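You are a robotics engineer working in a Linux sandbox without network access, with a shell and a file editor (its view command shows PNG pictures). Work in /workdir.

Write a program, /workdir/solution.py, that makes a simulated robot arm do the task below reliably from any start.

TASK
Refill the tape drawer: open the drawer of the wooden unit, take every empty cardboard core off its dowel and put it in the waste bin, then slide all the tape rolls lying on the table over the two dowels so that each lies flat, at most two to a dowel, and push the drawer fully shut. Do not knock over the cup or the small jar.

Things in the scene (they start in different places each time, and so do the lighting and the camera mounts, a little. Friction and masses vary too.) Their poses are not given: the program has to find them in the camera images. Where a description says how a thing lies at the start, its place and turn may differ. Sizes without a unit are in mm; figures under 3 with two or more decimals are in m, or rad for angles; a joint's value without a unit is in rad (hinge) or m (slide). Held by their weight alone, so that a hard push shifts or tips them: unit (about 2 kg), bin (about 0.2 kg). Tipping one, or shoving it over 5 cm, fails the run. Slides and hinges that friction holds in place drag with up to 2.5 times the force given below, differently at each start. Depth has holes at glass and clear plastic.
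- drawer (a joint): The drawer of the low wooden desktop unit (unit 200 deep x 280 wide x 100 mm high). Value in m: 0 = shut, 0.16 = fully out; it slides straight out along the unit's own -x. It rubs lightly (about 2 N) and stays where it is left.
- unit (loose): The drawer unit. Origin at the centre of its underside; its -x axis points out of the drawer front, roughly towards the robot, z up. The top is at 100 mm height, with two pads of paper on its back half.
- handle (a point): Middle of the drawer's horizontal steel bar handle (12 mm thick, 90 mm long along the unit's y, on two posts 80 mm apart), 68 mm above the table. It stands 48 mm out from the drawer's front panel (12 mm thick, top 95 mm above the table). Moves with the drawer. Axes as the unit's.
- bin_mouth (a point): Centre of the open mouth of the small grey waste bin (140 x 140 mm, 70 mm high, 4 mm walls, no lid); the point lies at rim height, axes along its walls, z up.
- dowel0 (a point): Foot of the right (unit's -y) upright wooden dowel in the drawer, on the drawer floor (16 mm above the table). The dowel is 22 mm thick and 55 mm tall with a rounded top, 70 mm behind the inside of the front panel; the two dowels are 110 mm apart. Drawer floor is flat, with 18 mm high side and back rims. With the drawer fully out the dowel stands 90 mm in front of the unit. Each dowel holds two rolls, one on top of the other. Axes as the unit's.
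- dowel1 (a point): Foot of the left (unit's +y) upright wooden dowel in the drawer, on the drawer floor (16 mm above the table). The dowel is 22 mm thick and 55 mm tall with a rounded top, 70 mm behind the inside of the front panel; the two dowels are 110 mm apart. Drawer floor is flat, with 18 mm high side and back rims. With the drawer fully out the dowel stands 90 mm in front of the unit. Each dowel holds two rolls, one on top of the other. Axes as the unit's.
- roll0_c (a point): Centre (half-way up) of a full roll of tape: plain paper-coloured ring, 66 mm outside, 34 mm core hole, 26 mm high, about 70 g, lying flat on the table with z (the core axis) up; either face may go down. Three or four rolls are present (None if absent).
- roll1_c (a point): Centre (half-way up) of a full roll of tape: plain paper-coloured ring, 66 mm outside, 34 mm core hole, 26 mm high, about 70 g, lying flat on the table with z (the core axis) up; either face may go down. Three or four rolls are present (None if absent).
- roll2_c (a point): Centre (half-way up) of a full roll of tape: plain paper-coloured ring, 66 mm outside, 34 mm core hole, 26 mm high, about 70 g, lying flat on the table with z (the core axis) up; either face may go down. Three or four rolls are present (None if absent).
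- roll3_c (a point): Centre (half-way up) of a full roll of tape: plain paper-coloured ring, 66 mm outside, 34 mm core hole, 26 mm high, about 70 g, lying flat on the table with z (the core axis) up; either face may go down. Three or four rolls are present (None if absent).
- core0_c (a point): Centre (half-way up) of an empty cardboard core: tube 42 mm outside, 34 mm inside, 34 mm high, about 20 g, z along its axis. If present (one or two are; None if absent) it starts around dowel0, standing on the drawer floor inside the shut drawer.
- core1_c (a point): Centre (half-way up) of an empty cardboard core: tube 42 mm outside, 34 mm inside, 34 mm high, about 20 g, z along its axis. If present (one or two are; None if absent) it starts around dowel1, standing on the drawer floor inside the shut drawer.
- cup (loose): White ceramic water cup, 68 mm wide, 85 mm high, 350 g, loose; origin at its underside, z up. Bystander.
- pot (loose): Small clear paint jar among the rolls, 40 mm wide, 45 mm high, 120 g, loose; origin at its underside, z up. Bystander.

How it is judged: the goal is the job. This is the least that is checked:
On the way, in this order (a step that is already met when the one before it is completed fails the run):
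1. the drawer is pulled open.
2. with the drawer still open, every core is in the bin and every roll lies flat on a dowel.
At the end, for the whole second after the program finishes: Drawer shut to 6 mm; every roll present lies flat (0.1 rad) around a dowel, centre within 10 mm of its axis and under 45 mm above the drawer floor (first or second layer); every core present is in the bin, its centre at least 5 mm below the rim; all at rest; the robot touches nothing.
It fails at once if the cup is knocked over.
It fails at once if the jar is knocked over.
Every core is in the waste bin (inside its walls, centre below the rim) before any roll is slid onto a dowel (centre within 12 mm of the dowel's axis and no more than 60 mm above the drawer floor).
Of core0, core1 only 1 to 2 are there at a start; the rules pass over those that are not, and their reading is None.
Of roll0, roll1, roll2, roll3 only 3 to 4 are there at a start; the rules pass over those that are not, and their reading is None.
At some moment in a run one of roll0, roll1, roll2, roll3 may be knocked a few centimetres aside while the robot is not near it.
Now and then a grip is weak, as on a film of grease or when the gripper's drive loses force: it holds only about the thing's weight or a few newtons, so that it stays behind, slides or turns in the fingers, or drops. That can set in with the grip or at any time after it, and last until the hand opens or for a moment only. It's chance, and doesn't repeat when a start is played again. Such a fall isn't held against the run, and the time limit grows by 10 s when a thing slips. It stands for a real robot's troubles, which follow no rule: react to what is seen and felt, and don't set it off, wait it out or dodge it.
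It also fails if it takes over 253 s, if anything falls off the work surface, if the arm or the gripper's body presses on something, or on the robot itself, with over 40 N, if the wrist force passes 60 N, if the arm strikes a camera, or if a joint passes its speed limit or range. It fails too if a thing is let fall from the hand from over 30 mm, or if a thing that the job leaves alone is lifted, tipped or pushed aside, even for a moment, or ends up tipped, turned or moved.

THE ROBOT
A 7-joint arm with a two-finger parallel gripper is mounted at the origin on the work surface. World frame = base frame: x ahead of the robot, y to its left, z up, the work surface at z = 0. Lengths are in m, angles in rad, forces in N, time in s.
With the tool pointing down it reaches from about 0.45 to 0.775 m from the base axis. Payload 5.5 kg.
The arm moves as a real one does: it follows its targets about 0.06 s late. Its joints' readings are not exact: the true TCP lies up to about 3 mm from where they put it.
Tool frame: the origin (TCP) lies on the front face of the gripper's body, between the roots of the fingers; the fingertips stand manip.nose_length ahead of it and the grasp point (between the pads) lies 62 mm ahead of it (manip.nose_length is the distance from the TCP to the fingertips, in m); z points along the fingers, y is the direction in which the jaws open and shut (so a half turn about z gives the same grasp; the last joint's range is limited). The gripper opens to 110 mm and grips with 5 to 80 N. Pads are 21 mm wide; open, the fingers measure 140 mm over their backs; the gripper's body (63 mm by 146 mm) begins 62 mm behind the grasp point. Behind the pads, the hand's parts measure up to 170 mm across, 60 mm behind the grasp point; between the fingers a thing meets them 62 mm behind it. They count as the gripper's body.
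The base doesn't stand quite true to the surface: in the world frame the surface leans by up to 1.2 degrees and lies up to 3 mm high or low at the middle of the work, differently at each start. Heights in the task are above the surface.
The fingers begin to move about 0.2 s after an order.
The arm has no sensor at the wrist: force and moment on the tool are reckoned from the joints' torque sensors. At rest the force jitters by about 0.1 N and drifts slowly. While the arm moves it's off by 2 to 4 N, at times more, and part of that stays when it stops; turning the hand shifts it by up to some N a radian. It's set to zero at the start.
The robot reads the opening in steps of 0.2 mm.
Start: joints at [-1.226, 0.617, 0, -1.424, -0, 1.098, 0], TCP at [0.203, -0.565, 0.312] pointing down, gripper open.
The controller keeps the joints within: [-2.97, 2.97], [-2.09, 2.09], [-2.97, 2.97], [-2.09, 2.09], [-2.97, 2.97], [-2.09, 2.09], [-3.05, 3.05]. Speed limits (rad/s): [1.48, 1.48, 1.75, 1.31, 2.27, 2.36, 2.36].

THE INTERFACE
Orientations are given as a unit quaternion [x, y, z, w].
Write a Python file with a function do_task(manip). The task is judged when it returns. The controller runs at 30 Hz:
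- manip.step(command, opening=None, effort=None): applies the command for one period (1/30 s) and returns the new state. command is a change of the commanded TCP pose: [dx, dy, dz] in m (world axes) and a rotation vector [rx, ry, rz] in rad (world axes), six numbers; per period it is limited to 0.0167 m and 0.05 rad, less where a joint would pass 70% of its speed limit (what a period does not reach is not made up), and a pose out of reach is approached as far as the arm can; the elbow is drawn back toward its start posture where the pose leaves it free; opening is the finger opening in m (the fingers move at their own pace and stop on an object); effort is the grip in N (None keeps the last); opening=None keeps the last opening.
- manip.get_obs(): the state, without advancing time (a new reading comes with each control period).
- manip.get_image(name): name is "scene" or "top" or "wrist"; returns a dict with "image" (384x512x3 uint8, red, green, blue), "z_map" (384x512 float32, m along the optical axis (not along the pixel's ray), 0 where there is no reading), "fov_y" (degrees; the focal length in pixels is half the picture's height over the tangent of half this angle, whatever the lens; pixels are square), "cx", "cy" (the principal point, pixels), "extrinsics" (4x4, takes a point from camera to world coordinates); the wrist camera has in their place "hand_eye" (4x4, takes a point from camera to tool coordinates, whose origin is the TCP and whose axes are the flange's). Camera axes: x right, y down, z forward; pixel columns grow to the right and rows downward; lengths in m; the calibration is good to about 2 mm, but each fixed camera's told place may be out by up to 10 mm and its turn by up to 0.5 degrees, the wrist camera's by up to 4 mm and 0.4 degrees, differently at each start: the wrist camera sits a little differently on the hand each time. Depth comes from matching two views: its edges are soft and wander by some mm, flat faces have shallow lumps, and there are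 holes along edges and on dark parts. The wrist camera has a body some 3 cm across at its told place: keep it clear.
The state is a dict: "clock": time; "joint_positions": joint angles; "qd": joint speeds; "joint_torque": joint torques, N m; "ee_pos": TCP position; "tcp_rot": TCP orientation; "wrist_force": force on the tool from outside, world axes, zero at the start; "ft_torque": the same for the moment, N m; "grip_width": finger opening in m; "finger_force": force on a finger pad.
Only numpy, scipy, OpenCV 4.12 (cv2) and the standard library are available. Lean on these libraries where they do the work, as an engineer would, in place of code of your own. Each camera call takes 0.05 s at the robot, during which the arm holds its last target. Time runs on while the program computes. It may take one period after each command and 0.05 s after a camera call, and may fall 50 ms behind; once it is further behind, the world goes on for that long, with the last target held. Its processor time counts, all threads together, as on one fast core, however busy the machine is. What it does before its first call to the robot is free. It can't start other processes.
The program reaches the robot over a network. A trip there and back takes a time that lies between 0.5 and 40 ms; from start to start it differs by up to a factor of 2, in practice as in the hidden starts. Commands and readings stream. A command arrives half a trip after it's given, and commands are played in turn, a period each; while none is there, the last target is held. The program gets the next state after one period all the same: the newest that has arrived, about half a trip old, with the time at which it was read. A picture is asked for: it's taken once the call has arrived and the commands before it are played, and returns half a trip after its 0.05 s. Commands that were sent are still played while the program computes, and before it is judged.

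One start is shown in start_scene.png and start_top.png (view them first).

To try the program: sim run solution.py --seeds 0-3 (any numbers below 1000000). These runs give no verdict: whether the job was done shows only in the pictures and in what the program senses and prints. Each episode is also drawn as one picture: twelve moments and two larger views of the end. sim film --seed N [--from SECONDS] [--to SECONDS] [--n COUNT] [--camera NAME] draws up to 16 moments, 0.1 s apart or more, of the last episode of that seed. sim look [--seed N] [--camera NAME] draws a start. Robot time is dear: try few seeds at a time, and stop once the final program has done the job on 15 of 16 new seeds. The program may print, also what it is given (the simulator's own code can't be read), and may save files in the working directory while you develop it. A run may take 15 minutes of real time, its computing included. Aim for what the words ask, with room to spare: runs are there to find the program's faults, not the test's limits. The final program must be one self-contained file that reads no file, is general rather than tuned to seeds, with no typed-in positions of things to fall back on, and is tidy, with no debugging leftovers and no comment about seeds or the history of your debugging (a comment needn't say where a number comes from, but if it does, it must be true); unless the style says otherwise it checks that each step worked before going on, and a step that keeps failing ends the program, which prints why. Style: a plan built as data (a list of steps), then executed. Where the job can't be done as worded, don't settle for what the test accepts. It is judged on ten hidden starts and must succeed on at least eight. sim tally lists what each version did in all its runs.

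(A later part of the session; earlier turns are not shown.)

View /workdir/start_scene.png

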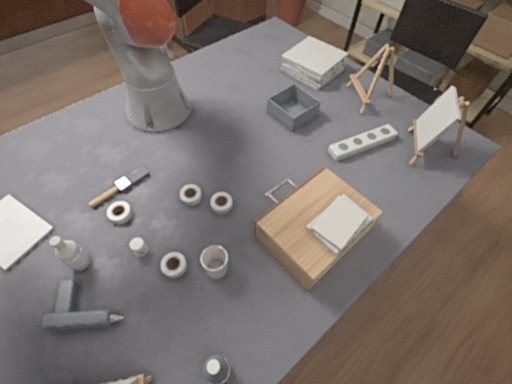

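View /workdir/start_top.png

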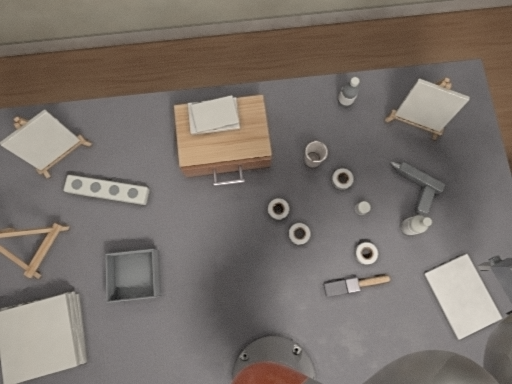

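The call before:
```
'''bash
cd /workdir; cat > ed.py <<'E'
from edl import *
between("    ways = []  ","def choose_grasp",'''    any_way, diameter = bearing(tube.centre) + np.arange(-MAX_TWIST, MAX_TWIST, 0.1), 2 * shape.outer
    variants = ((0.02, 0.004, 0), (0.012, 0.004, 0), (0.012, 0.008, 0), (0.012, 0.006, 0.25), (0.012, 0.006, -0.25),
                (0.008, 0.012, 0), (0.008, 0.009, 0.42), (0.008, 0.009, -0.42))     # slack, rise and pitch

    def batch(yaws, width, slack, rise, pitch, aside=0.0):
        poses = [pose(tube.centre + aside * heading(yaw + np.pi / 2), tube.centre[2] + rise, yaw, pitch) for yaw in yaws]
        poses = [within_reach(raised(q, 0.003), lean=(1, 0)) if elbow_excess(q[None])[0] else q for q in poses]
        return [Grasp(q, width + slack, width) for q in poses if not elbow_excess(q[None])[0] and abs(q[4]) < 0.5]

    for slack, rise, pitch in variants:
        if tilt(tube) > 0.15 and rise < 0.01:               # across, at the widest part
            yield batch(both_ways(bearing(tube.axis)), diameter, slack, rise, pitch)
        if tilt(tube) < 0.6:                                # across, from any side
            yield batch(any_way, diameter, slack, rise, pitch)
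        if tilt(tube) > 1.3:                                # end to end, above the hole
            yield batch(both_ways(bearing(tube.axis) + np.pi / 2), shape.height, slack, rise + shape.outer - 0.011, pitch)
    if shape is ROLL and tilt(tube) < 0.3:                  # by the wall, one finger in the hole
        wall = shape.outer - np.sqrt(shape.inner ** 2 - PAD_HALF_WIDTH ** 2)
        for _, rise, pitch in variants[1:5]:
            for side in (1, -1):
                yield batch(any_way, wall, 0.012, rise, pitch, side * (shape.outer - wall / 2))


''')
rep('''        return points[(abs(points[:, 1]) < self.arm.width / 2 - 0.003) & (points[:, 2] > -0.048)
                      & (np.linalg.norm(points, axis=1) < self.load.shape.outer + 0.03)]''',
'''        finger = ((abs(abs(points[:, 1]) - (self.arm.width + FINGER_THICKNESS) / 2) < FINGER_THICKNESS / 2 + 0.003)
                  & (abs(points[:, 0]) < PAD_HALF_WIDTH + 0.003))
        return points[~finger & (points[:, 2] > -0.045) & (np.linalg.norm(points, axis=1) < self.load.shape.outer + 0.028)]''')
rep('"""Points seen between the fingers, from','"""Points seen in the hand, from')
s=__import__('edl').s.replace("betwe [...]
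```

```bash
cd /workdir; sed -n '561,$p' solution.py
```

```text
"""Refill the tape drawer: open it, bin the empty cores, stack the rolls on the dowels, shut it.

The top camera gives a first, rough layout; everything that is touched is measured with the
wrist camera. Positions are in the table frame (the base frame levelled to the work surface),
in metres. A hand pose is [x, y, z, yaw, pitch, roll] of the grasp point: yaw is the direction
from the hand to its camera, pitch leans the hand that way and roll leans it to the left of it.
"""
from collections import namedtuple
from contextlib import contextmanager

import cv2
import numpy as np
from scipy import ndimage
from scipy.optimize import least_squares
from scipy.spatial import cKDTree
from scipy.spatial.transform import Rotation

cv2.setNumThreads(1)

UP = np.array([0.0, 0.0, 1.0])
TRIES = 6

# Arm
RATE = 30.0
SHOULDER_HEIGHT, UPPER_ARM, FOREARM, WRIST_TO_GRASP = 0.36, 0.42, 0.40, 0.272
JOINT_SPEEDS = np.array([1.48, 1.48, 1.31, 2.36, 2.36])     # joints 1, 2, 4, 6 and 7
ELBOW_RANGE = (0.5, 2.04)
MAX_TWIST = 2.4                                             # of the last joint, either way

# Hand, in the tool frame
GRASP_DEPTH = 0.062
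PAD_HALF_WIDTH, PAD_HALF_LENGTH, FINGER_THICKNESS = 0.0105, 0.012, 0.015
FULL_OPENING = 0.11
SQUEEZE = 0.014         # the fingers are ordered this far into a thing, so they stop short of the dowel if it slips

# Things
Shape = namedtuple("Shape", "name outer inner height grip")
Tube = namedtuple("Tube", "centre axis")
Grasp = namedtuple("Grasp", "pose opening width")
Load = namedtuple("Load", "shape width hang")              # hang: how far it reaches below the grasp point
ROLL = Shape("roll", 0.033, 0.017, 0.026, 15.0)
CORE = Shape("core", 0.021, 0.017, 0.034, 10.0)
BIN_HALF, BIN_HEIGHT, BIN_FLOOR = 0.07, 0.07, 0.004
UNIT_DEPTH, UNIT_HALF_WIDTH, UNIT_HEIGHT, PAPER_TOP = 0.2, 0.14, 0.1, 0.125
BAR_HEIGHT, BAR_THICKNESS = 0.068, 0.012
BAR_TO_PANEL, BAR_TO_INSIDE, BAR_TO_DOWELS = 0.048, 0.060, 0.130
BAR_TO_BACK = BAR_TO_INSIDE + UNIT_DEPTH
BAR_TO_PIVOT = 0.21                                         # about which the unit turns when pushed sideways
PANEL_HEIGHT, DRAWER_FLOOR, DRAWER_RIM, DRAWER_HALF_WIDTH = 0.095, 0.016, 0.034, 0.122
DOWEL_RADIUS, DOWEL_TOP, DOWEL_SIDES = 0.011, 0.071, (-0.055, 0.055)
DRAWER_TRAVEL = 0.16
LANE_GAP = 0.002                                            # least gap between the moving drawer and a fixed thing

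# Height maps
CELL = 0.004
GRID = np.stack(np.meshgrid(np.arange(0.1, 1.0, CELL), np.arange(-0.8, 0.8, CELL), indexing="ij"), -1)
UNSEEN = -1.0


class Failed(Exception):
    """An action did not work; the message says why."""


# ---------------------------------------------------------------- geometry

def heading(yaw):
    return np.array([np.cos(yaw), np.sin(yaw), 0.0])


def bearing(p):
    return float(np.arctan2(p[1], p[0]))


def spacing(points, p):
    """Horizontal distance from a point, or from each of an array of points, to p."""
    return np.hypot(points[..., 0] - p[0], points[..., 1] - p[1])


def local_xy(points, origin, yaw):
    dx, dy = points[..., 0] - origin[0], points[..., 1] - origin[1]
    return dx * np.cos(yaw) + dy * np.sin(yaw), dy * np.cos(yaw) - dx * np.sin(yaw)


def nearest_turn(yaw, wanted, period):
    return yaw + period * np.round((wanted - yaw) / period)


def pose(xy, z, yaw, pitch=0.0):
    return np.array([xy[0], xy[1], z, yaw, pitch, 0.0])


def raised(q, dz):
    return q + [0, 0, dz, 0, 0, 0]


def hand_rotation(q):
    return Rotation.from_euler("ZYX", q[..., 3:] + [0, np.pi, 0])


def joint_estimate(poses):
    """Joints 1, 2, 4, 6 and 7 for an array of poses, taking the elbow to be upright."""
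    wrist = poses[:, :3] - WRIST_TO_GRASP * hand_rotation(poses).apply(UP)
    r, z = np.hypot(wrist[:, 0], wrist[:, 1]), wrist[:, 2] - SHOULDER_HEIGHT
    elbow = np.arccos(np.clip((r * r + z * z - UPPER_ARM ** 2 - FOREARM ** 2) / (2 * UPPER_ARM * FOREARM), -1, 1))
    shoulder = np.arctan2(r, z) - np.arctan2(FOREARM * np.sin(elbow), UPPER_ARM + FOREARM * np.cos(elbow))
    base = np.arctan2(wrist[:, 1], wrist[:, 0])
    return np.c_[base, shoulder, elbow, shoulder + elbow, poses[:, 3] - base]


def elbow_excess(poses):
    elbow = joint_estimate(poses)[:, 2]
    return abs(elbow - np.clip(elbow, *ELBOW_RANGE))


def within_reach(q, lean=None):
    """q leant as little as brings it into reach, along lean = (pitch, roll) or else radially."""
    if lean is None:
        lean = heading(bearing(q) - q[3])[:2]
    amounts = np.linspace(-0.55, 0.55, 221)
    options = q + np.outer(amounts, [0, 0, 0, 0, *lean])
    return options[np.argmin(100 * elbow_excess(options) + abs(amounts))]


# ---------------------------------------------------------------- the arm

class Arm:
    """Smooth, optionally guarded, motion of the grasp point in the table frame."""

    def __init__(self, manip):
        self.manip = manip
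        self.obs = manip.get_obs()
        self.lean, self.origin = Rotation.identity(), np.zeros(3)
        self.target = pose((0, 0), 0, self.obs["joint_positions"][0])
        self.target = self.measured()

    @property
    def width(self):
        return self.obs["grip_width"]

    def level(self, lean, origin):
        """Move the table frame to a plane that is given in the present one."""
        self.lean, self.origin = self.lean * lean, self.origin + self.lean.apply(origin)
        self.target = self.measured()

    def tool(self):
        """Rotation and position of the TCP."""
        return (self.lean.inv() * Rotation.from_quat(self.obs["tcp_rot"]),
                self.lean.inv().apply(self.obs["ee_pos"] - self.origin))

    def measured(self):
        rot, tcp = self.tool()
        yaw, pitch, roll = (rot * Rotation.from_euler("y", np.pi)).as_euler("ZYX")
        return np.r_[tcp + rot.apply(GRASP_DEPTH * UP), nearest_turn(yaw, self.target[3], 2 * np.pi), pitch, -roll]

    def send(self, q):
        old, new = hand_rotation(self.target), hand_rotation(q)
        shift = q[:3] - self.target[:3] - GRASP_DEPTH * (new.apply(UP) - old.apply(UP))
        self.obs = self.manip.step(np.r_[self.lean.apply(shift), self.lean.apply((new * old.inv()).as_rotvec())])
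        self.target = q

    def wait(self, seconds, **fingers):
        for _ in range(max(1, round(seconds * RATE))):
            self.obs = self.manip.step(np.zeros(6), **fingers)

    def fingers(self, opening, effort=None, wait=True):
        """Order an opening and, if asked, wait until the fingers have stopped."""
        self.wait(0.33 if wait else 0, opening=opening, effort=effort)
        for _ in range(20 if wait else 0):
            before = self.width
            self.wait(0.1)
            if abs(self.width - before) < 0.0005:
                break

    def trajectory(self, poses, speed):
        """One pose per control period through the given ones, inside the speed limits."""
        knots = np.array([self.target, *poses])
        path = np.vstack([np.linspace(a, b, 8, endpoint=False) for a, b in zip(knots, knots[1:])] + [knots[-1]])
        steps = np.diff(path, axis=0)
        allowed = np.outer(0.6 / (1 + np.hypot(*path[1:, 4:].T)), JOINT_SPEEDS)    # a leant hand swings the elbow
        durations = np.max([np.linalg.norm(steps[:, :3], axis=1) / speed,
                            np.linalg.norm(steps[:, 3:], axis=1) / 1.3,
                            (abs(np.diff(joint_estimate(path), axis=0)) / allowed).max(1)], axis=0)
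        times = np.r_[0, np.cumsum(durations + 1e-6)]
        window = np.hanning(12)[1:-1]
        ticks = np.arange(2 - len(window), times[-1] * RATE + len(window)) / RATE
        return np.array([np.convolve(np.interp(ticks, times, column), window / window.sum(), "valid")
                         for column in path.T]).T

    def move(self, *poses, speed=0.35, max_force=None, watch=None, trim=True):
        """Follow the poses. Returns False, having backed off, if the force changed by max_force.

        watch is called every period and may raise Failed, which brings the arm to a halt.
        """
        rest_force, sent = self.obs["wrist_force"], [self.target]
        for q in self.trajectory(poses, speed):
            self.send(q)
            sent.append(q)
            if max_force and np.linalg.norm(self.obs["wrist_force"] - rest_force) > max_force:
                for back in sent[-2:-7:-1]:
                    self.send(back)
                self.wait(0.2)
                return False
            if watch:
                try:
                    watch()
                except Failed:
                    self.brake(q - sent[-2])
                    raise
        self.wait(0.13)
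        goal, now = self.target, self.measured()
        if trim and not max_force and np.linalg.norm((goal - now) * [1, 1, 1, 0.2, 0.2, 0.2]) > 0.002:
            self.target = now
            self.move(goal, speed=speed, watch=watch, trim=False)
        return True

    def brake(self, step):
        for share in (0.7, 0.4, 0.15):
            self.send(self.target + share * step)
        self.wait(0.15)


# ---------------------------------------------------------------- depth pictures

def depth_points(shot, transform):
    """A point for every pixel, and the mask of those that are neither holes nor smeared edges."""
    depth = cv2.medianBlur(shot["z_map"], 3)
    box = np.ones((3, 3), np.uint8)
    near = cv2.erode(np.where(depth > 0, depth, np.float32(9)), box)
    valid = (depth > 0) & (np.minimum(depth - near, cv2.dilate(depth, box) - depth) < 0.02 * depth)
    focal = depth.shape[0] / 2 / np.tan(np.radians(shot["fov_y"]) / 2)
    v, u = np.indices(depth.shape, dtype=np.float32)
    rays = np.dstack([(u - shot["cx"]) / focal * depth, (v - shot["cy"]) / focal * depth, depth])
    return cv2.transform(rays.astype(np.float32), np.asarray(transform)[:3]), valid


def finger_offset(points, width):
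    """By how much the wrist camera misplaces the open fingers, whose place in the tool frame is known."""
    pad_root = GRASP_DEPTH - PAD_HALF_LENGTH
    x, y, z = points[(abs(points[:, 0]) < 0.018) & (abs(points[:, 2] - 0.05) < 0.03)
                     & (abs(abs(points[:, 1]) - width / 2 - 0.007) < 0.014)].T
    pad_face = (abs(z - GRASP_DEPTH + 0.002) < 0.005) & (abs(x - 0.002) < 0.004)
    left, right = np.median(y[pad_face & (y < 0)]), np.median(y[pad_face & (y > 0)])
    behind_face = abs(y - (left + right) / 2) - (right - left) / 2
    side = np.median(x[(abs(behind_face - 0.008) < 0.003) & (abs(z - 0.053) < 0.013)])
    root = np.median(z[(abs(behind_face - 0.0015) < 0.0007) & (abs(z - pad_root) < 0.008)
                       & (abs(x - side - 0.009) < 0.006)])
    offset = np.array([side + PAD_HALF_WIDTH, (left + right) / 2, root - pad_root])
    if not np.linalg.norm(offset) < 0.009:
        raise Failed("the wrist camera does not show the fingers where they should be")
    return offset


def table_plane(points):
    """Rotation and origin of the dominant plane near z = 0."""
    points = points[::13].astype(float)
    design, plane = np.c_[points[:, :2], np.ones(len(points))], np.zeros(3)
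    for band in (0.03, 0.015, 0.008, 0.005, 0.004):
        on = abs(points[:, 2] - design @ plane) < band
        plane = np.linalg.lstsq(design[on], points[on, 2], rcond=None)[0]
    return Rotation.from_rotvec([plane[1], -plane[0], 0]), plane[2] * UP


def cells(points):
    index = np.rint((points[..., :2] - GRID[0, 0]) / CELL).astype(int)
    return np.clip(index[..., 0], 0, GRID.shape[0] - 1), np.clip(index[..., 1], 0, GRID.shape[1] - 1)


def height_map(points):
    heights = np.full(GRID.shape[:2], UNSEEN, np.float32)
    np.maximum.at(heights, cells(points), points[:, 2].astype(np.float32))
    return heights


def grown(heights, radius):
    size = 2 * round(radius / CELL) + 1
    return cv2.dilate(heights, cv2.getStructuringElement(cv2.MORPH_ELLIPSE, (size, size)))


def overlay(heights, beneath):
    return np.where(heights > UNSEEN, heights, beneath)


def outline_scores(heights, low, high, outline, size, yaw=0.0):
    """How well the cells between two heights match an outline centred on each cell (1 at best).

    outline(x, y) gives the mask that should be filled, then those that should be empty.
    """
    heights = overlay(heights, grown(heights, CELL))
    span = np.arange(-round(size / CELL), round(size / CELL) + 1) * CELL
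    filled, *empty = outline(*local_xy(np.stack(np.meshgrid(span, span, indexing="ij"), -1), (0, 0), yaw))
    kernel = filled / filled.sum() - sum(mask / mask.sum() for mask in empty) * 0.7
    return cv2.filter2D(((heights > low) & (heights < high)).astype(np.float32), -1, kernel)


def best_outline(name, heights, low, high, outline, size, yaws):
    scores = np.array([outline_scores(heights, low, high, outline, size, yaw) for yaw in yaws])
    k, i, j = np.unravel_index(scores.argmax(), scores.shape)
    if scores[k, i, j] < 0.4:
        raise Failed(f"the {name} is not to be seen")
    return np.r_[GRID[i, j], 0], yaws[k]


def find_unit(heights):
    """Rough place of the shut drawer's handle, and the unit's yaw."""
    half_depth = (UNIT_DEPTH + BAR_TO_INSIDE - BAR_TO_PANEL) / 2

    def outline(x, y):
        outside = np.maximum(abs(x) - half_depth, abs(y) - UNIT_HALF_WIDTH)
        return (outside < 0) & (outside > -0.04), (outside > 0) & (outside < 0.025)

    centre, yaw = best_outline("drawer unit", heights, 0.09, 0.14, outline, 0.21, np.arange(-0.6, 0.61, 0.04))
    return centre - (half_depth + BAR_TO_PANEL) * heading(yaw), yaw


def find_bin(heights):
    def outline(x, y):
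        outside = np.maximum(abs(x), abs(y)) - BIN_HALF
        return abs(outside + 0.002) < 0.004, outside < -0.02, abs(outside - 0.016) < 0.006

    return best_outline("bin", heights, 0.045, 0.08, outline, 0.13, np.arange(0, np.pi / 2, 0.07))


def find_flat_rolls(heights):
    """Rough centres of the rolls that lie flat on the table."""
    def outline(x, y):
        r = np.hypot(x, y)
        return abs(r - 0.025) < 0.006, r < 0.012, abs(r - 0.043) < 0.004

    scores = outline_scores(heights, 0.018, 0.033, outline, 0.05)
    centres = []
    while scores.max() > 0.68:
        centres.append(np.r_[GRID[np.unravel_index(scores.argmax(), scores.shape)], ROLL.height / 2])
        scores[spacing(GRID, centres[-1]) < 0.05] = 0
    return centres


def without_rolls(heights, centres):
    for centre in centres:
        heights = np.where((spacing(GRID, centre) < ROLL.outer + 0.012) & (heights < 0.034), heights.clip(max=0), heights)
    return heights


def front_edge(x, y):
    """Slope and intercept of the line x(y) that bounds the points on the side of smaller x."""
    strips = [abs(y - middle) < 0.005 for middle in np.arange(-0.115, 0.12, 0.01)]
    edge = np.array([(y[s].mean(), np.partition(x[s], 5)[5]) for s in strips if s.sum() > 20])
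    if len(edge) < 10:
        raise Failed("the front of the drawer unit is not to be seen")
    return least_squares(lambda line: np.polyval(line, edge[:, 0]) - edge[:, 1], [0, np.median(edge[:, 1])],
                         loss="cauchy", f_scale=0.001).x


# ---------------------------------------------------------------- rolls and cores as tubes

def tilt(tube):
    return np.arccos(min(1.0, abs(tube.axis[2])))


def half_height(shape, angle):
    """Half the vertical size of a tube that is tilted by an angle."""
    return shape.height / 2 * abs(np.cos(angle)) + shape.outer * abs(np.sin(angle))


def tube_distance(points, tube, shape):
    """Signed distance of points from the tube's surface."""
    offset = points - tube.centre
    along = offset @ tube.axis
    radial = np.sqrt(np.maximum((offset * offset).sum(-1) - along * along, 0))
    a = abs(radial - (shape.outer + shape.inner) / 2) - (shape.outer - shape.inner) / 2
    b = abs(along) - shape.height / 2
    return np.hypot(np.maximum(a, 0), np.maximum(b, 0)) + np.minimum(np.maximum(a, b), 0)


def axis_frame(axis):
    return Rotation.align_vectors(axis, UP)[0].as_matrix()


def thinned(points, count):
    return points[np.linspace(0, len(points) - 1, min(count, len(points))).astype(int)].astype(float)


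def upper_surface(tube, shape):
    """Points spread over the part of the tube that faces up."""
    angles = np.arange(32) * np.pi / 16
    outward = np.c_[np.cos(angles), np.sin(angles)] @ axis_frame(tube.axis)[:, :2].T
    radii = np.arange(shape.inner + 0.002, shape.outer, 0.005) if tube.axis[2] > 0.5 else []
    face = [r * outward + shape.height / 2 * tube.axis for r in radii]
    side = [shape.outer * outward[outward[:, 2] > 0.5] + a * shape.height * tube.axis for a in (-0.4, -0.13, 0.13, 0.4)]
    return tube.centre + np.vstack(face + side)


def refine_tube(points, guess, shape):
    """Fit a tube to the points near a guess."""
    sample = thinned(points[abs(tube_distance(points, guess, shape)) < 0.008], 300)
    if len(sample) < 30:
        return guess
    frame = axis_frame(guess.axis)

    def tube(v):
        axis = frame @ [0.1 * v[3], 0.1 * v[4], 1.0]
        return Tube(guess.centre + 0.003 * v[:3], axis / np.linalg.norm(axis) * np.copysign(1, axis[2]))

    def residuals(v):
        # A thin wall would fit at any height, so the upper face is also tied to the uppermost points.
        t = tube(v)
        overshoot = shape.height / 2 - np.percentile((sample - t.centre) @ t.axis, 90)
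        return np.r_[tube_distance(sample, t, shape), np.full(40, max(overshoot, 0) * (guess.axis[2] > 0.9))]

    return tube(least_squares(residuals, np.zeros(5), loss="cauchy", f_scale=0.0015, ftol=1e-3, max_nfev=20).x)


def tube_guesses(points, shape):
    """The few most promising poses from a coarse search over places and axes."""
    sample = thinned(points, 200)
    low, high = sample.min(0), sample.max(0)
    places = np.mgrid[low[0]:high[0]:0.005, low[1]:high[1]:0.005].reshape(2, -1).T
    near = np.linalg.norm(sample[:, :2] - places[:, None], axis=2) < shape.outer
    places, near = places[near.sum(1) > 20], near[near.sum(1) > 20]
    if not len(places):
        return []
    tops = np.nanpercentile(np.where(near, sample[:, 2], np.nan), 92, axis=1)
    guesses = []
    for angle, azimuths in ((0, [0]), (0.5, np.arange(8) * np.pi / 4), (1.0, np.arange(8) * np.pi / 4),
                            (np.pi / 2, np.arange(8) * np.pi / 8)):
        centres, family = np.c_[places, tops - half_height(shape, angle) + 0.002 * np.sin(2 * angle)], []
        for azimuth in azimuths:
            axis = np.sin(angle) * heading(azimuth) + np.cos(angle) * UP
            scores = np.exp(-(tube_distance(sample, Tube(centres[:, None], axis), shape) / 0.003) ** 2).sum(1)
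            family.append((scores.max(), Tube(centres[scores.argmax()], axis)))
        guesses += [tube for _, tube in sorted(family, key=lambda entry: -entry[0])[:2]]
    return guesses


def fit_tube(points, shape, least_seen=0.65):
    """The tube that best explains some of the points, seen from above (+z), or None.

    A fit counts if enough of its upper surface is seen and the points near it lie on it.
    """
    if len(points) < 60:
        return None
    tree = cKDTree(points)

    def rated(guess):
        tube = refine_tube(points, guess, shape)
        distances = abs(tube_distance(points, tube, shape))
        seen = np.mean(tree.query(upper_surface(tube, shape), distance_upper_bound=0.003)[0] < np.inf)
        clean = (distances < 0.002).sum() / max(1, (distances < 0.009).sum())
        return seen * clean * (seen > least_seen and clean > 0.75), tube

    low, high = np.percentile(points, [2, 96], axis=0)
    fits = [rated(Tube(np.r_[(low + high)[:2] / 2, high[2] - shape.height / 2], UP))]
    if fits[0][0] < least_seen + 0.2:
        fits += [rated(guess) for guess in tube_guesses(points, shape)]
    rating, tube = max(fits, key=lambda fit: fit[0])
    return tube if rating else None


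def find_tubes(points, shape):
    """All tubes of a shape among points from which the fixed surroundings have been taken out."""
    found = []
    for centre in find_flat_rolls(height_map(points)):
        roll = fit_tube(points[(spacing(points, centre) < ROLL.outer + 0.005) & (points[:, 2] < 0.033)], ROLL)
        if roll:
            found += [roll] if shape is ROLL else []
            points = points[tube_distance(points, roll, ROLL) > 0.005]
    labels = ndimage.label(grown(height_map(points), CELL) > 0)[0][cells(points)]
    for label in np.flatnonzero(np.bincount(labels) > 100):
        cluster = points[labels == label]
        while len(cluster) > 100 and np.ptp(cluster[:, :2], axis=0).max() < 0.17:
            tube = fit_tube(cluster, shape)
            if tube is None:
                break
            found.append(tube)
            cluster = cluster[tube_distance(cluster, tube, shape) > 0.005]
    return found


# ---------------------------------------------------------------- choosing grasps and routes

def hand_clearance(grasp, obstacles):
    """Least sideways gap between the open hand and the obstacles that reach up to its parts."""
    q, opening, _ = grasp
    x, y, z = hand_rotation(q).inv().apply(obstacles - q[:3]).T
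    finger = opening / 2 + FINGER_THICKNESS / 2
    parts = (  # x and |y| of the centre, half sizes in x and y, and z of the underside with a margin
        (0, finger, PAD_HALF_WIDTH, FINGER_THICKNESS / 2, PAD_HALF_LENGTH),     # fingers
        (0, opening / 2 + 0.015, 0.018, 0.016, -0.045),                         # their carriages
        (0, 0, 0.032, 0.075, -0.056),                                           # body
        (-0.06, 0, 0.028, 0.025, -0.095),                                       # camera
        (0, 0, 0.06, 0.06, -0.135))                                             # flange
    gap = 0.1
    for cx, cy, half_x, half_y, underside in parts:
        high = z < underside
        dx, dy = abs(x[high] - cx) - half_x, abs(abs(y[high]) - cy) - half_y
        outside = np.hypot(np.maximum(dx, 0), np.maximum(dy, 0)) + np.minimum(np.maximum(dx, dy), 0)
        gap = outside.min(initial=gap)
    return gap


def grasp_candidates(tube, shape):
    """Batches of grasps, most wanted first: roomy and upright, then narrower, higher and leant."""
    def both_ways(yaw):
        yaws = nearest_turn(yaw, bearing(tube.centre), np.pi) + np.array([-np.pi, 0, np.pi])
        return yaws[abs(yaws - bearing(tube.centre)) <= MAX_TWIST]

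    any_way, diameter = bearing(tube.centre) + np.arange(-MAX_TWIST, MAX_TWIST, 0.1), 2 * shape.outer
    variants = ((0.02, 0.004, 0), (0.012, 0.004, 0), (0.012, 0.008, 0), (0.012, 0.006, 0.25), (0.012, 0.006, -0.25),
                (0.008, 0.012, 0), (0.008, 0.009, 0.42), (0.008, 0.009, -0.42))     # slack, rise and pitch

    def batch(yaws, width, slack, rise, pitch, aside=0.0):
        poses = [pose(tube.centre + aside * heading(yaw + np.pi / 2), tube.centre[2] + rise, yaw, pitch) for yaw in yaws]
        poses = [within_reach(raised(q, 0.003), lean=(1, 0)) if elbow_excess(q[None])[0] else q for q in poses]
        return [Grasp(q, width + slack, width) for q in poses if not elbow_excess(q[None])[0] and abs(q[4]) < 0.5]

    for slack, rise, pitch in variants:
        if tilt(tube) > 0.15 and rise < 0.01:               # across, at the widest part
            yield batch(both_ways(bearing(tube.axis)), diameter, slack, rise, pitch)
        if tilt(tube) < 0.6:                                # across, from any side
            yield batch(any_way, diameter, slack, rise, pitch)
        if tilt(tube) > 1.3:                                # end to end, above the hole
            yield batch(both_ways(bearing(tube.axis) + np.pi / 2), shape.height, slack, rise + shape.outer - 0.011, pitch)
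    if shape is ROLL and tilt(tube) < 0.3:                  # by the wall, one finger in the hole
        wall = shape.outer - np.sqrt(shape.inner ** 2 - PAD_HALF_WIDTH ** 2)
        for _, rise, pitch in variants[1:5]:
            for side in (1, -1):
                yield batch(any_way, wall, 0.012, rise, pitch, side * (shape.outer - wall / 2))


def choose_grasp(tube, shape, heights, present_yaw):
    """A grasp that keeps the hand clear of the heights around the tube."""
    underside = tube.centre[2] - half_height(shape, tilt(tube))
    around = (spacing(GRID, tube.centre) < 0.15) & (heights > underside + 0.006)
    obstacles = np.c_[GRID[around], heights[around]]
    options = []
    for batch in grasp_candidates(tube, shape):
        gaps = [hand_clearance(grasp, obstacles) for grasp in batch]
        options += [(gap, grasp) for gap, grasp in zip(gaps, batch) if gap > 0.001]
        if max(gaps, default=0) > 0.009:
            break
    if not options:
        raise Failed(f"there is no room for the hand around the {shape.name}")
    merits = [min(gap, 0.022) - 0.002 * abs(grasp.pose[3] - present_yaw) - 0.015 * abs(grasp.pose[4])
              for gap, grasp in options]
    return options[np.argmax(merits)][1]


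def plan_route(start, goal, terrain, hang=PAD_HALF_LENGTH + 0.01):
    """Poses from start to above goal: low, and round standing things rather than over them.

    hang is how far the hand or its load reaches below the grasp point.
    """
    under_fingers, under_body = terrain
    s = np.linspace(0, 1, 41)
    angle = bearing(start) + s * (bearing(goal) - bearing(start))
    radius = np.hypot(*start[:2]) + s * (np.hypot(*goal[:2]) - np.hypot(*start[:2]))
    arc = radius[:, None] * np.c_[np.cos(angle), np.sin(angle)]
    sideways = np.outer(np.sin(np.pi * s), [start[1] - goal[1], goal[0] - start[0]])

    def cost(xy):
        r = np.hypot(*xy.T)
```

```text
        risk = 3 * np.clip((under_fingers[cells(xy)] - 0.03) / 0.012, 0, 1)
        return np.hypot(*np.diff(xy, axis=0).T) @ (1 + risk + 100 * abs(r - np.clip(r, 0.43, 0.75)))[1:]

    xy = min((arc + bulge * sideways for bulge in np.linspace(-0.4, 0.4, 17)), key=cost)
    distance = np.r_[0, np.cumsum(np.hypot(*np.diff(xy, axis=0).T))]
    needed = np.maximum(np.maximum(under_fingers[cells(xy)], ROLL.height) + hang, under_body[cells(xy)] - 0.05) + 0.018
    z = (needed - abs(distance[:, None] - distance)).max(1)
    z = np.maximum(z, np.linspace(start[2], goal[2], len(s)))
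    z = np.minimum(np.maximum.accumulate(z), np.maximum.accumulate(z[::-1])[::-1])
    return [within_reach(q) for q in np.c_[xy, z, np.linspace(start[3:], goal[3:], len(s))][::2]]


# ---------------------------------------------------------------- the job

class Job:
    """What is known of the scene, and the looks and actions that the plan's steps are made of."""

    def __init__(self, manip):
        self.manip, self.arm = manip, Arm(manip)
        self.camera_offset = None
        self.fixed = self.ground = self.terrain = None      # height maps, see update_terrain
        self.home = self.unit_yaw = None                    # the handle when shut, the unit's axes
        self.extension = 0.0
        self.bin = self.bin_yaw = None
        self.dowels, self.stacks = [], [0, 0]
        self.count = {ROLL: 0, CORE: 0}
        self.last_seen = {ROLL: [], CORE: []}               # where to look for things still to be moved
        self.binned = []
        self.load = None

    # ---- seeing

    def wrist_picture(self):
        shot = self.manip.get_image("wrist")
        points, valid = depth_points(shot, shot["hand_eye"])
        if self.camera_offset is None:
            self.camera_offset = finger_offset(points[valid], self.arm.width).astype(np.float32)
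        return points - self.camera_offset, valid

    def look(self):
        """Points in the table frame that the wrist camera sees, without the hand."""
        points, valid = self.wrist_picture()
        hand = valid & (abs(points[..., 0]) < 0.04) & (abs(points[..., 1]) < 0.09) & (points[..., 2] < 0.079)
        valid &= cv2.dilate(hand.astype(np.uint8), np.ones((7, 7), np.uint8)) == 0
        rot, tcp = self.arm.tool()
        return points[valid] @ rot.as_matrix().T + tcp

    def look_from(self, xy, z, yaw):
        self.travel(pose(xy, z, yaw))
        return self.look()

    def held_points(self):
        """Points seen in the hand, from the grasp point in the tool frame."""
        points, valid = self.wrist_picture()
        points = points[valid] - GRASP_DEPTH * UP
        finger = ((abs(abs(points[:, 1]) - (self.arm.width + FINGER_THICKNESS) / 2) < FINGER_THICKNESS / 2 + 0.003)
                  & (abs(points[:, 0]) < PAD_HALF_WIDTH + 0.003))
        return points[~finger & (points[:, 2] > -0.045) & (np.linalg.norm(points, axis=1) < self.load.shape.outer + 0.028)]

    def in_hand(self):
        """The load as a tube, from the grasp point in the tool frame."""
        flip = np.array([1, -1, -1])
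        tube = fit_tube(self.held_points() * flip, self.load.shape, least_seen=0.4)
        if tube is None:
            raise Failed(f"the {self.load.shape.name} cannot be made out in the hand")
        return Tube(tube.centre * flip, -tube.axis * flip)

    def unit_point(self, x, y=0.0):
        return self.home + x * heading(self.unit_yaw) + y * heading(self.unit_yaw + np.pi / 2)

    def unit_xy(self, points):
        return local_xy(points, self.home, self.unit_yaw)

    def update_terrain(self):
        """Add the unit to the fixed things (ground), and grow that by the hand's size (terrain)."""
        x, y = self.unit_xy(GRID)
        y, slid = abs(y), x + self.extension
        body = (x > BAR_TO_INSIDE - 0.002) & (x < BAR_TO_BACK) & (y < UNIT_HALF_WIDTH + 0.002)
        tray = (slid > BAR_TO_PANEL) & (x < BAR_TO_INSIDE) & (y < DRAWER_HALF_WIDTH)
        panel = (slid > BAR_TO_PANEL - 0.002) & (slid < BAR_TO_INSIDE + 0.002) & (y < UNIT_HALF_WIDTH)
        handle = (slid > -0.008) & (slid < BAR_TO_PANEL) & (y < 0.052)
        self.ground = np.maximum(self.fixed, np.select(
            [body & (x > BAR_TO_INSIDE + 0.09), body, panel, handle, tray & (y > DRAWER_HALF_WIDTH - 0.01), tray],
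            [PAPER_TOP, UNIT_HEIGHT, PANEL_HEIGHT, BAR_HEIGHT + BAR_THICKNESS / 2, DRAWER_RIM, DRAWER_FLOOR]
        ).astype(np.float32))
        stacks = np.hypot(slid - BAR_TO_DOWELS, y - DOWEL_SIDES[1]) < ROLL.outer
        heights = np.maximum(self.ground, stacks * np.float32(DOWEL_TOP))
        self.terrain = grown(heights, 0.072), grown(heights, 0.112)

    def stack_top(self, k):
        return DRAWER_FLOOR + self.stacks[k] * ROLL.height

    def loose_points(self, points):
        """Those points that belong neither to the surroundings nor to a roll that has been stowed."""
        (x, y), z = self.unit_xy(points), points[:, 2]
        in_tray = ((x > BAR_TO_INSIDE - self.extension + 0.006) & (x < BAR_TO_INSIDE + 0.01) & bool(self.dowels)
                   & (abs(y) < DRAWER_HALF_WIDTH - 0.014) & (z > DRAWER_FLOOR + 0.007) & (z < DOWEL_TOP))
        points = points[in_tray | (z > grown(self.ground, 2 * CELL)[cells(points)] + 0.007)]
        for k, dowel in enumerate(self.dowels):
            r = spacing(points, dowel)
            points = points[(r > DOWEL_RADIUS + 0.003)
                            & ((r > ROLL.outer + 0.01) | (points[:, 2] > self.stack_top(k) + 0.005))]
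        return points

    def loose_tubes(self, points, shape, near, radius):
        """The loose things of a shape within a radius of a point, nearest first."""
        tubes = find_tubes(self.loose_points(points[spacing(points, near) < radius + 0.04]), shape)
        return sorted((t for t in tubes if spacing(t.centre, near) < radius), key=lambda t: spacing(t.centre, near))

    def remember(self, shape, p):
        """Make p the first place at which to look for a thing of this shape."""
        self.last_seen[shape] = [p] + [old for old in self.last_seen[shape] if spacing(old, p) > 0.03]

    def overhead_map(self):
        """Heights as the top camera sees them, without the arm."""
        shot = self.manip.get_image("top")
        points, valid = depth_points(shot, shot["extrinsics"])
        lean, origin = table_plane(points[valid])
        points = lean.inv().apply(points[valid] - origin)
        x, y = local_xy(points, (0, 0), bearing(self.arm.target))
        own_arm = (points[:, 2] > 0.19) & (abs(y) < 0.18) & (x < np.hypot(*self.arm.target[:2]) + 0.15)
        return height_map(points[~own_arm & (spacing(points, (0, 0)) > 0.2) & (points[:, 2] > -0.05)])

    def survey(self):
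        """Calibrate the wrist camera, level the table frame, and map the unit, bin, rolls and clutter."""
        self.wrist_picture()
        overhead = self.overhead_map()
        self.home, self.unit_yaw = find_unit(overhead)
        self.bin, self.bin_yaw = find_bin(overhead)
        rough_rolls = find_flat_rolls(overhead)
        if not rough_rolls:
            raise Failed("no roll is to be seen")
        self.fixed = without_rolls(overhead, rough_rolls)
        self.update_terrain()

        among_rolls = (np.min(rough_rolls, axis=0) + np.max(rough_rolls, axis=0)) / 2
        views = [self.look_from(p, z, bearing(p)) for p, z in
                 ((among_rolls, 0.3), (self.unit_point(0.02), 0.3), (self.bin, 0.26))]
        lean, origin = table_plane(np.vstack(views))
        self.arm.level(lean, origin)
        maps = [height_map((view[view[:, 2] > -0.05] - origin) @ lean.as_matrix()) for view in views]
        rolls = [find_flat_rolls(heights) for heights in maps]
        close = without_rolls(np.max(maps, axis=0), sum(rolls, rough_rolls))
        self.bin, self.bin_yaw = find_bin(close)
        self.measure_drawer()

        self.fixed = overlay(close, self.fixed).clip(0)
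        x, y = self.unit_xy(GRID)
        beyond_unit = np.max([BAR_TO_PANEL - x, x - BAR_TO_BACK - 0.02, abs(y) - UNIT_HALF_WIDTH], axis=0)
        self.fixed[(beyond_unit < 0.012) | ((abs(x) < 0.06) & (abs(y) < 0.08))] = 0
        self.update_terrain()
        self.last_seen[ROLL] = max(rolls[0], rough_rolls, key=len)
        self.count[ROLL] = len(self.last_seen[ROLL])
        if not 3 <= self.count[ROLL] <= 4:
            raise Failed(f"{self.count[ROLL]} rolls are to be seen, not three or four")

    def handle_yaw(self):
        return self.unit_yaw + np.pi / 2

    def measure_drawer(self):
        """Measure the unit's pose and how far the drawer is out."""
        points = self.look_from(self.unit_point(0.02 - 0.5 * self.extension, -0.05), 0.21, self.handle_yaw())
        (x, y), z = self.unit_xy(points), points[:, 2]
        ahead = (abs(y) < 0.125) & (x > -DRAWER_TRAVEL - 0.04) & (x < 0.14)
        top = np.median(z[ahead & (x > 0.085)])
        panel, unit = ahead & (abs(z - top + 0.004) < 0.007), ahead & (abs(z - top) < 0.0025) & (x > 0.02)
        slope, panel_x = front_edge(x[panel], y[panel])
        unit_x = front_edge(x[unit], y[unit])[1]
        bar = (abs(x - slope * y - panel_x + BAR_TO_PANEL) < 0.008) & (abs(z - BAR_HEIGHT) < 0.01) & (abs(y) < 0.09)
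        if bar.sum() < 100:
            raise Failed("the handle is not to be seen")
        bar_y = np.percentile(y[bar], [1, 99]).mean()
        handle = self.unit_point(panel_x + slope * bar_y - BAR_TO_PANEL, bar_y)
        self.unit_yaw -= np.arctan(slope)
        self.extension = unit_x - panel_x - (BAR_TO_INSIDE - BAR_TO_PANEL)
        self.home = handle + self.extension * heading(self.unit_yaw)
        self.update_terrain()

    def lane_gaps(self, turns):
        """The gap between the fixed things and the unit with its drawer out, were it turned by each angle."""
        solid = ndimage.binary_opening(self.fixed > 0.012, np.ones((3, 3)))
        solid |= np.abs(local_xy(GRID, self.bin, self.bin_yaw)).max(0) < BIN_HALF
        gaps = []
        for turn in turns:
            x, y = local_xy(GRID[solid], self.unit_point(BAR_TO_PIVOT), self.unit_yaw + turn)
            x += BAR_TO_PIVOT
            gaps.append(np.max([BAR_TO_PANEL - DRAWER_TRAVEL - x, x - BAR_TO_BACK, abs(y) - UNIT_HALF_WIDTH], axis=0).min())
        return np.array(gaps)

    def rolls_in_lane(self):
        """The rolls that the opening drawer would push or hem in."""
        local = [(p, *self.unit_xy(p)) for p in self.last_seen[ROLL]]
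        return [p for p, x, y in local if -DRAWER_TRAVEL < x < BAR_TO_INSIDE and abs(y) < UNIT_HALF_WIDTH + 0.048]

    def inspect_lane(self):
        """Look for rolls in front of the unit."""
        middle = self.unit_point(-0.03)
        rolls = self.loose_tubes(self.look_from(middle, 0.26, self.unit_yaw), ROLL, middle, 0.26)
        for roll in rolls:
            known = self.last_seen[ROLL]
            self.last_seen[ROLL] = [p for p in known if spacing(p, roll.centre) > 0.06] + [roll.centre]

    def inspect_drawer(self):
        """Locate the dowels, count the rolls that lie flat on them, and note whatever lies loose."""
        middle = self.unit_point(BAR_TO_DOWELS - self.extension)
        points = self.look_from(middle - 0.015 * heading(self.unit_yaw), 0.16, self.unit_yaw)
        dowels = self.dowels or [self.unit_point(BAR_TO_DOWELS - self.extension, side) for side in DOWEL_SIDES]
        self.dowels = [self.locate_dowel(points, dowel) if stack < 2 else dowel
                       for dowel, stack in zip(dowels, self.stacks)]
        if not self.count[CORE]:
            self.last_seen[CORE] = [core.centre for core in self.loose_tubes(points, CORE, middle, 0.08)]
            self.count[CORE] = len(self.last_seen[CORE])
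            return
        for roll in self.loose_tubes(points, ROLL, middle, 0.14):
            k = int(np.argmin([spacing(roll.centre, dowel) for dowel in self.dowels]))
            if (spacing(roll.centre, self.dowels[k]) < 0.009 and tilt(roll) < 0.07 and self.stacks[k] < 2
                    and abs(roll.centre[2] - ROLL.height / 2 - self.stack_top(k)) < 0.005):
                self.stacks[k] += 1
                self.last_seen[ROLL] = [p for p in self.last_seen[ROLL] if spacing(p, self.dowels[k]) > 0.07]
            else:
                self.remember(ROLL, roll.centre)

    def locate_dowel(self, points, expected):
        """The middle of the dowel's top, or where it was last seen if it is hidden."""
        near = points[(spacing(points, expected) < DOWEL_RADIUS + 0.008) & (points[:, 2] > DOWEL_TOP - 0.006)]
        if len(near) > 100:
            cap = near[near[:, 2] > np.percentile(near[:, 2], 90) - 0.0015]
            tip = np.r_[cap[:, :2].mean(0), np.median(cap[:, 2])]
            if abs(np.percentile(spacing(cap, tip), 98) - DOWEL_RADIUS) < 0.003 and abs(tip[2] - DOWEL_TOP) < 0.005:
                return tip
        if not self.dowels:
            raise Failed("a dowel is not to be seen")
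        return expected

    def inspect_bin(self):
        """Count one more core if something new lies in the bin, below its rim."""
        points = self.look_from(self.bin - 0.03 * heading(self.arm.target[3]), 0.17, self.arm.target[3])
        self.bin, self.bin_yaw = find_bin(height_map(points[spacing(points, self.bin) < 0.17]))
        points = points[np.abs(local_xy(points, self.bin, self.bin_yaw)).max(0) < BIN_HALF - 0.011]
        new = points[points[:, 2] > grown(self.fixed, CELL)[cells(points)].clip(BIN_FLOOR) + 0.018]
        heights = height_map(new)
        if (heights > 0).sum() * CELL ** 2 > 0.0003 and np.median(new[:, 2]) < BIN_HEIGHT + 0.006:
            self.binned.append(new.mean(0))
            self.last_seen[CORE] = [p for p in self.last_seen[CORE] if spacing(p, self.bin) > BIN_HALF]
            self.fixed = np.maximum(self.fixed, heights)
            self.update_terrain()

    def locate(self, shape):
        """Find the next thing of a shape where it was last seen, or else by sweeping the table."""
        if self.last_seen[shape]:
            p = self.last_seen[shape].pop(0)
            points = self.look_from(p, p[2] + 0.15, bearing(p))
            tubes = self.loose_tubes(points, shape, p, 0.15)
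            if tubes:
                return tubes[0], points
        here = bearing(self.arm.target)
        for angle in sorted(np.arange(-1.0, 1.1, 0.4), key=lambda a: abs(a - here)):
            for radius in (0.45, 0.66):
                p = radius * heading(angle)
                tubes = self.loose_tubes(self.look_from(p, 0.3, angle), shape, p, 0.3)
                if tubes:
                    p = tubes[0].centre
                    points = self.look_from(p, p[2] + 0.15, bearing(p))
                    for tube in self.loose_tubes(points, shape, p, 0.06):
                        return tube, points
        raise Failed(f"no {shape.name} is to be found")

    # ---- handling

    def watch_load(self):
        if self.arm.width < self.load.width - 0.008:
            raise Failed(f"the {self.load.shape.name} slipped from the fingers")

    def travel(self, goal):
        """Go to a pose, or as far above it as the things around it require."""
        if self.load:
            route = plan_route(self.arm.target, goal, self.terrain, self.load.hang + 0.008)
            self.arm.move(*route, speed=0.2, watch=self.watch_load)
        else:
            self.arm.move(*plan_route(self.arm.target, goal, self.terrain), speed=0.4)

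    def approach(self, shape):
        """Find the next thing of a shape and bring the open hand just above it."""
        arm = self.arm
        tube, points = self.locate(shape)
        self.remember(shape, tube.centre)
        others = points[tube_distance(points, tube, shape._replace(inner=-shape.outer)) > 0.006]
        heights = overlay(height_map(others), self.ground)
        heights[(spacing(GRID, tube.centre) < shape.outer) & (self.ground < DOWEL_TOP)] = 0
        try:
            grasp = choose_grasp(tube, shape, heights, arm.target[3])
        except Failed:
            self.last_seen[shape].append(self.last_seen[shape].pop(0))      # others may be in the way: take them first
            raise
        arm.fingers(grasp.opening, wait=False)
        route = plan_route(arm.target, np.r_[grasp.pose[:2], arm.target[2], grasp.pose[3:]], self.terrain)
        arm.move(*route, within_reach(raised(grasp.pose, half_height(shape, tilt(tube)) + 0.03)), speed=0.25)

        points = self.look()
        points = self.loose_points(points[spacing(points, tube.centre) < shape.outer + 0.004])
        distances = abs(tube_distance(points, tube, shape))
        if (distances < 0.0035).sum() < max(100, 0.75 * (distances < 0.012).sum()):
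            raise Failed(f"the {shape.name} has moved")
        return tube, grasp

    def pick(self, shape):
        """Grasp the next thing of a shape and lift it clear. Returns how it lay."""
        arm = self.arm
        tube, (q, _, width) = self.approach(shape)
        rise = 0.035
        for dowel in self.dowels:
            if spacing(q, dowel) < 0.02:
                rise = max(rise, DOWEL_TOP + 0.03 - q[2])
            if spacing(q, dowel) < 0.01:                    # let the closing jaws centre it on the dowel
                jaws = heading(q[3] + np.pi / 2)
                q[:3] += jaws * ((dowel - q[:3]) @ jaws)
        if not arm.move(raised(q, 0.025), q, speed=0.08, max_force=9):
            raise Failed(f"the fingers met something on the way down to the {shape.name}")
        self.load = Load(shape, width, q[2] - tube.centre[2] + half_height(shape, tilt(tube)))
        arm.fingers(width - SQUEEZE, shape.grip)
        if abs(arm.width - width) > 0.005:
            self.release()
            raise Failed(f"the fingers did not close on the {shape.name} as they should")
        x, y = self.unit_xy(tube.centre)
        tucked = x + shape.outer + 0.004 - BAR_TO_INSIDE
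        way_out = [q]
        if tucked > 0 and abs(y) < DRAWER_HALF_WIDTH and tube.centre[2] < UNIT_HEIGHT:     # partly under the unit's top
            way_out = [raised(q, 0.006), raised(q, 0.006) - np.r_[tucked * heading(self.unit_yaw), 0, 0, 0]]
        if not arm.move(*way_out, within_reach(raised(way_out[-1], rise)), speed=0.08, max_force=14,
                        watch=self.watch_load):
            self.release()
            raise Failed(f"the {shape.name} is stuck")
        self.last_seen[shape].pop(0)
        return tube

    def release(self):
        self.arm.fingers(max(self.arm.width, self.load.width) + 0.011)
        self.load = None

    def resting_pose(self, p, support, yaw, held, max_pitch):
        """The pose at which the load, levelled as far as max_pitch allows, is just above a support."""
        levelling = -np.arctan2(held.axis[0], held.axis[2]) if abs(held.axis[1]) < 0.7 else 0
        q = pose(p, support, yaw, np.clip(levelling, -max_pitch, max_pitch))
        placed = Tube(*hand_rotation(q).apply(held))
        q[:3] += (half_height(self.load.shape, tilt(placed)) + 0.0015) * UP - placed.centre
        q[2] = max(q[2], support + PAD_HALF_LENGTH + PAD_HALF_WIDTH * abs(np.sin(q[4])) + 0.002)
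        return q

    def lower(self, rest, last_stretch):
        """Bring the load over a resting pose and down, slowly over the last stretch. True if it got there.

        A load that has slid in the fingers touches down early, which is as good.
        """
        arm = self.arm
        arm.move(raised(rest, max(last_stretch, arm.target[2] - rest[2])), speed=0.15, watch=self.watch_load)
        if arm.move(raised(rest, last_stretch), speed=0.1, max_force=11, watch=self.watch_load):
            arm.move(rest, speed=0.04, max_force=7, watch=self.watch_load)
        return arm.target[2] - rest[2] < 0.019

    def free_spot(self):
        """The nearest place on the table with room for a roll and the hand."""
        taken = self.fixed > 0.012
        x, y = self.unit_xy(GRID)
        taken |= (x > -DRAWER_TRAVEL) & (x < 0.2) & (abs(y) < UNIT_HALF_WIDTH)
        for p in self.last_seen[ROLL] + self.last_seen[CORE]:
            taken |= spacing(GRID, p) < ROLL.outer
        room = ndimage.distance_transform_edt(~taken) * CELL
        score = np.minimum(room, 0.095) - 0.03 * spacing(GRID, self.arm.target)
        score[(abs(spacing(GRID, (0, 0)) - 0.57) > 0.14) | (GRID[..., 0] < 0.25) | (GRID[..., 0] > 0.72)] = -1
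        return np.r_[GRID[np.unravel_index(score.argmax(), score.shape)], 0]

    def set_down(self):
        """Put the load on a free part of the table, as flat as the hand can turn it."""
        shape, spot = self.load.shape, self.free_spot()
        yaw = nearest_turn(bearing(spot) + np.pi / 2, self.arm.target[3], np.pi)
        self.travel(pose(spot, 0.11, yaw))
        try:
            held, last_stretch = self.in_hand(), 0.025
        except Failed:
            held, last_stretch = Tube(np.zeros(3), UP), 0.06
        rest = self.resting_pose(spot, 0.0, yaw, held, 0.6 if shape is ROLL else 0)
        if not self.lower(rest, last_stretch):
            self.arm.move(rest, speed=0.02, max_force=12, watch=self.watch_load)
        self.release()
        self.remember(shape, spot)

    def recover(self):
        """After a failure: put down what is still held, or note where it was lost."""
        if not self.load:
            return
        try:
            self.watch_load()
            if len(self.held_points()) < 200:
                raise Failed("the hand is empty")
            self.set_down()
        except Failed:
            self.remember(self.load.shape, self.arm.target[:3] * [1, 1, 0])
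            self.release()

    # ---- actions

    def clear_lane(self):
        for p in self.rolls_in_lane():
            self.remember(ROLL, p)
            self.pick(ROLL)
            self.set_down()

    @contextmanager
    def holding_handle(self, grip):
        """Close the fingers on the handle; afterwards let go and back off."""
        arm = self.arm
        self.measure_drawer()
        grasp = self.handle_pose(self.extension)
        arm.fingers(0.028, wait=False)
        self.travel(self.backed_off(grasp, 0.07))
        arm.move(self.backed_off(grasp, 0.07), self.backed_off(grasp, 0.028), speed=0.15)
        try:
            if not arm.move(grasp, speed=0.06, max_force=9):
                raise Failed("the fingers met something on the way down to the handle")
            arm.fingers(0.0, grip)
            if abs(arm.width - BAR_THICKNESS) > 0.005:
                raise Failed("the fingers did not close on the handle")
            yield
        finally:
            self.extension = -self.unit_xy(arm.target)[0]
            self.update_terrain()
            arm.fingers(0.026)
            arm.move(self.backed_off(arm.target, 0.08), speed=0.15)
            arm.fingers(FULL_OPENING, wait=False)

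    def handle_pose(self, extension, turn=0.0):
        p = self.unit_point(BAR_TO_PIVOT) - (BAR_TO_PIVOT + extension) * heading(self.unit_yaw + turn)
        return within_reach(pose(p, BAR_HEIGHT + 0.0065, self.handle_yaw() + turn), lean=(0, 1))

    def turn_unit(self):
        """Swing the unit by its handle, as little as lets the drawer pass what stands in its way."""
        turns = np.arange(-0.3, 0.301, 0.005)
        gaps = self.lane_gaps(turns)
        if gaps.max() < LANE_GAP + 0.002:
            raise Failed("the drawer's path is blocked, and turning the unit a little would not free it")
        turn = min(turns[gaps >= min(gaps.max(), LANE_GAP + 0.007)], key=abs)
        with self.holding_handle(30.0):
            start = self.arm.target[3]
            self.arm.move(*[self.handle_pose(self.extension, t) for t in np.linspace(0, turn, 5)],
                          speed=0.03, max_force=30)
            pivot = self.unit_point(BAR_TO_PIVOT)
            self.unit_yaw += self.arm.target[3] - start
            self.home = pivot - BAR_TO_PIVOT * heading(self.unit_yaw)

    def watch_drag(self):
        if 2 * self.arm.obs["finger_force"] > 7.5:          # one pad bears, the reading is the mean of two
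            raise Failed("the drawer is blocked")

    def slide_drawer(self, extension):
        """Slide the drawer to an extension, with a little play in the fingers so that it does not bind.

        The unit slides almost as easily as its drawer. The hand therefore sinks as it goes, so
        that the pad's friction bears the unit down on the table instead of lifting it.
        """
        with self.holding_handle(15.0):
            self.arm.fingers(BAR_THICKNESS + 0.0015, 25.0)
            nearly = extension + np.clip(self.extension - extension, -0.006, 0.006)
            *stroke, end = [raised(self.handle_pose(e), -0.03 * abs(e - self.extension))
                            for e in (*np.linspace(self.extension, nearly, 9), extension)]
            if not (self.arm.move(*stroke, speed=0.07, max_force=22, watch=self.watch_drag)
                    and self.arm.move(end, speed=0.02, max_force=22)):
                raise Failed("the drawer is blocked")

    @staticmethod
    def backed_off(q, distance):
        return np.r_[q[:3] - distance * hand_rotation(q).apply(UP), q[3:]]

    def open_drawer(self):
        self.slide_drawer(DRAWER_TRAVEL)

    def shut_drawer(self):
        self.slide_drawer(-0.002)

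    def bin_core(self):
        self.pick(CORE)
        sides = nearest_turn(self.bin_yaw, bearing(self.bin), np.pi / 2) + np.array([0, 2, 1, -1]) * np.pi / 2
        side = max(sides, key=lambda a: min([spacing(self.bin + 0.026 * heading(a), p) for p in self.binned] + [0.048]))
        spot, yaw = self.bin + 0.026 * heading(side), nearest_turn(side, bearing(self.bin), np.pi)
        self.travel(pose(spot, 0.1, yaw))
        if not self.lower(self.resting_pose(spot, BIN_FLOOR, yaw, self.in_hand(), 0), 0.045):
            raise Failed("the core met something on the way into the bin")
        self.release()

    def stow_roll(self):
        if tilt(self.pick(ROLL)) > 0.35 or self.load.width < 2 * ROLL.outer:
            raise Failed("the roll has to be laid on the table and grasped anew")
        k = int(np.argmin(self.stacks))
        dowel = self.dowels[k]
        self.travel(pose(dowel, 0.1, self.unit_yaw))
        held = self.in_hand()
        if tilt(held) > 0.35:
            raise Failed("the roll has turned in the fingers")
        support = dowel[2] - DOWEL_TOP + self.stack_top(k)
        rest = self.resting_pose(dowel, support, self.unit_yaw, held, 0.35)
        if not self.lower(rest, dowel[2] + 0.008 - support):
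            raise Failed("the roll caught on the dowel")
        self.release()


# ---------------------------------------------------------------- the plan

# A step is repeated (act, then sense) until done() holds.
Step = namedtuple("Step", "name act sense done")


def build_plan(job):
    def nothing():
        pass

    return [
        Step("survey the table", nothing, job.survey, lambda: job.count[ROLL] in (3, 4)),
        Step("turn the unit clear of what blocks its drawer", job.turn_unit, job.measure_drawer,
             lambda: job.lane_gaps([0])[0] > LANE_GAP),
        Step("move the rolls out of the drawer's path", job.clear_lane, job.inspect_lane, lambda: not job.rolls_in_lane()),
        Step("open the drawer", job.open_drawer, job.measure_drawer, lambda: job.extension > DRAWER_TRAVEL - 0.01),
        Step("find the dowels and cores", nothing, job.inspect_drawer, lambda: job.count[CORE] > 0),
        *[Step(f"bin core {n}", job.bin_core, job.inspect_bin,
               lambda n=n: len(job.binned) >= min(n, job.count[CORE])) for n in (1, 2)],
        *[Step(f"stow roll {n}", job.stow_roll, job.inspect_drawer,
               lambda n=n: sum(job.stacks) >= min(n, job.count[ROLL])) for n in (1, 2, 3, 4)],
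        Step("shut the drawer", job.shut_drawer, job.measure_drawer, lambda: job.extension < 0.003),
    ]


def attempt(action, job):
    """Run an action. Returns None, or why it failed, with the hand made empty again."""
    try:
        action()
    except Failed as failure:
        print(f"{job.arm.obs['clock']:6.1f} s    {failure}")
        job.recover()
        return str(failure)
    return None


def execute(step, job):
    """Try a step until it is seen to be done. Returns None, or why it kept failing."""
    if step.done():
        return None
    for _ in range(TRIES):
        print(f"{job.arm.obs['clock']:6.1f} s  {step.name}")
        act_failure, sense_failure = attempt(step.act, job), attempt(step.sense, job)
        if not sense_failure and step.done():
            return None
    return sense_failure or act_failure or "the result is not as it should be"


def do_task(manip):
    job = Job(manip)
    for step in build_plan(job):
        reason = execute(step, job)
        if reason:
            print(f"Stopped: could not {step.name} in {TRIES} tries: {reason}.")
            return
    print(f"Done: {len(job.binned)} core(s) in the bin, rolls on the dowels {job.stacks}, "
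          f"drawer {1000 * job.extension:.1f} mm from shut.")
```

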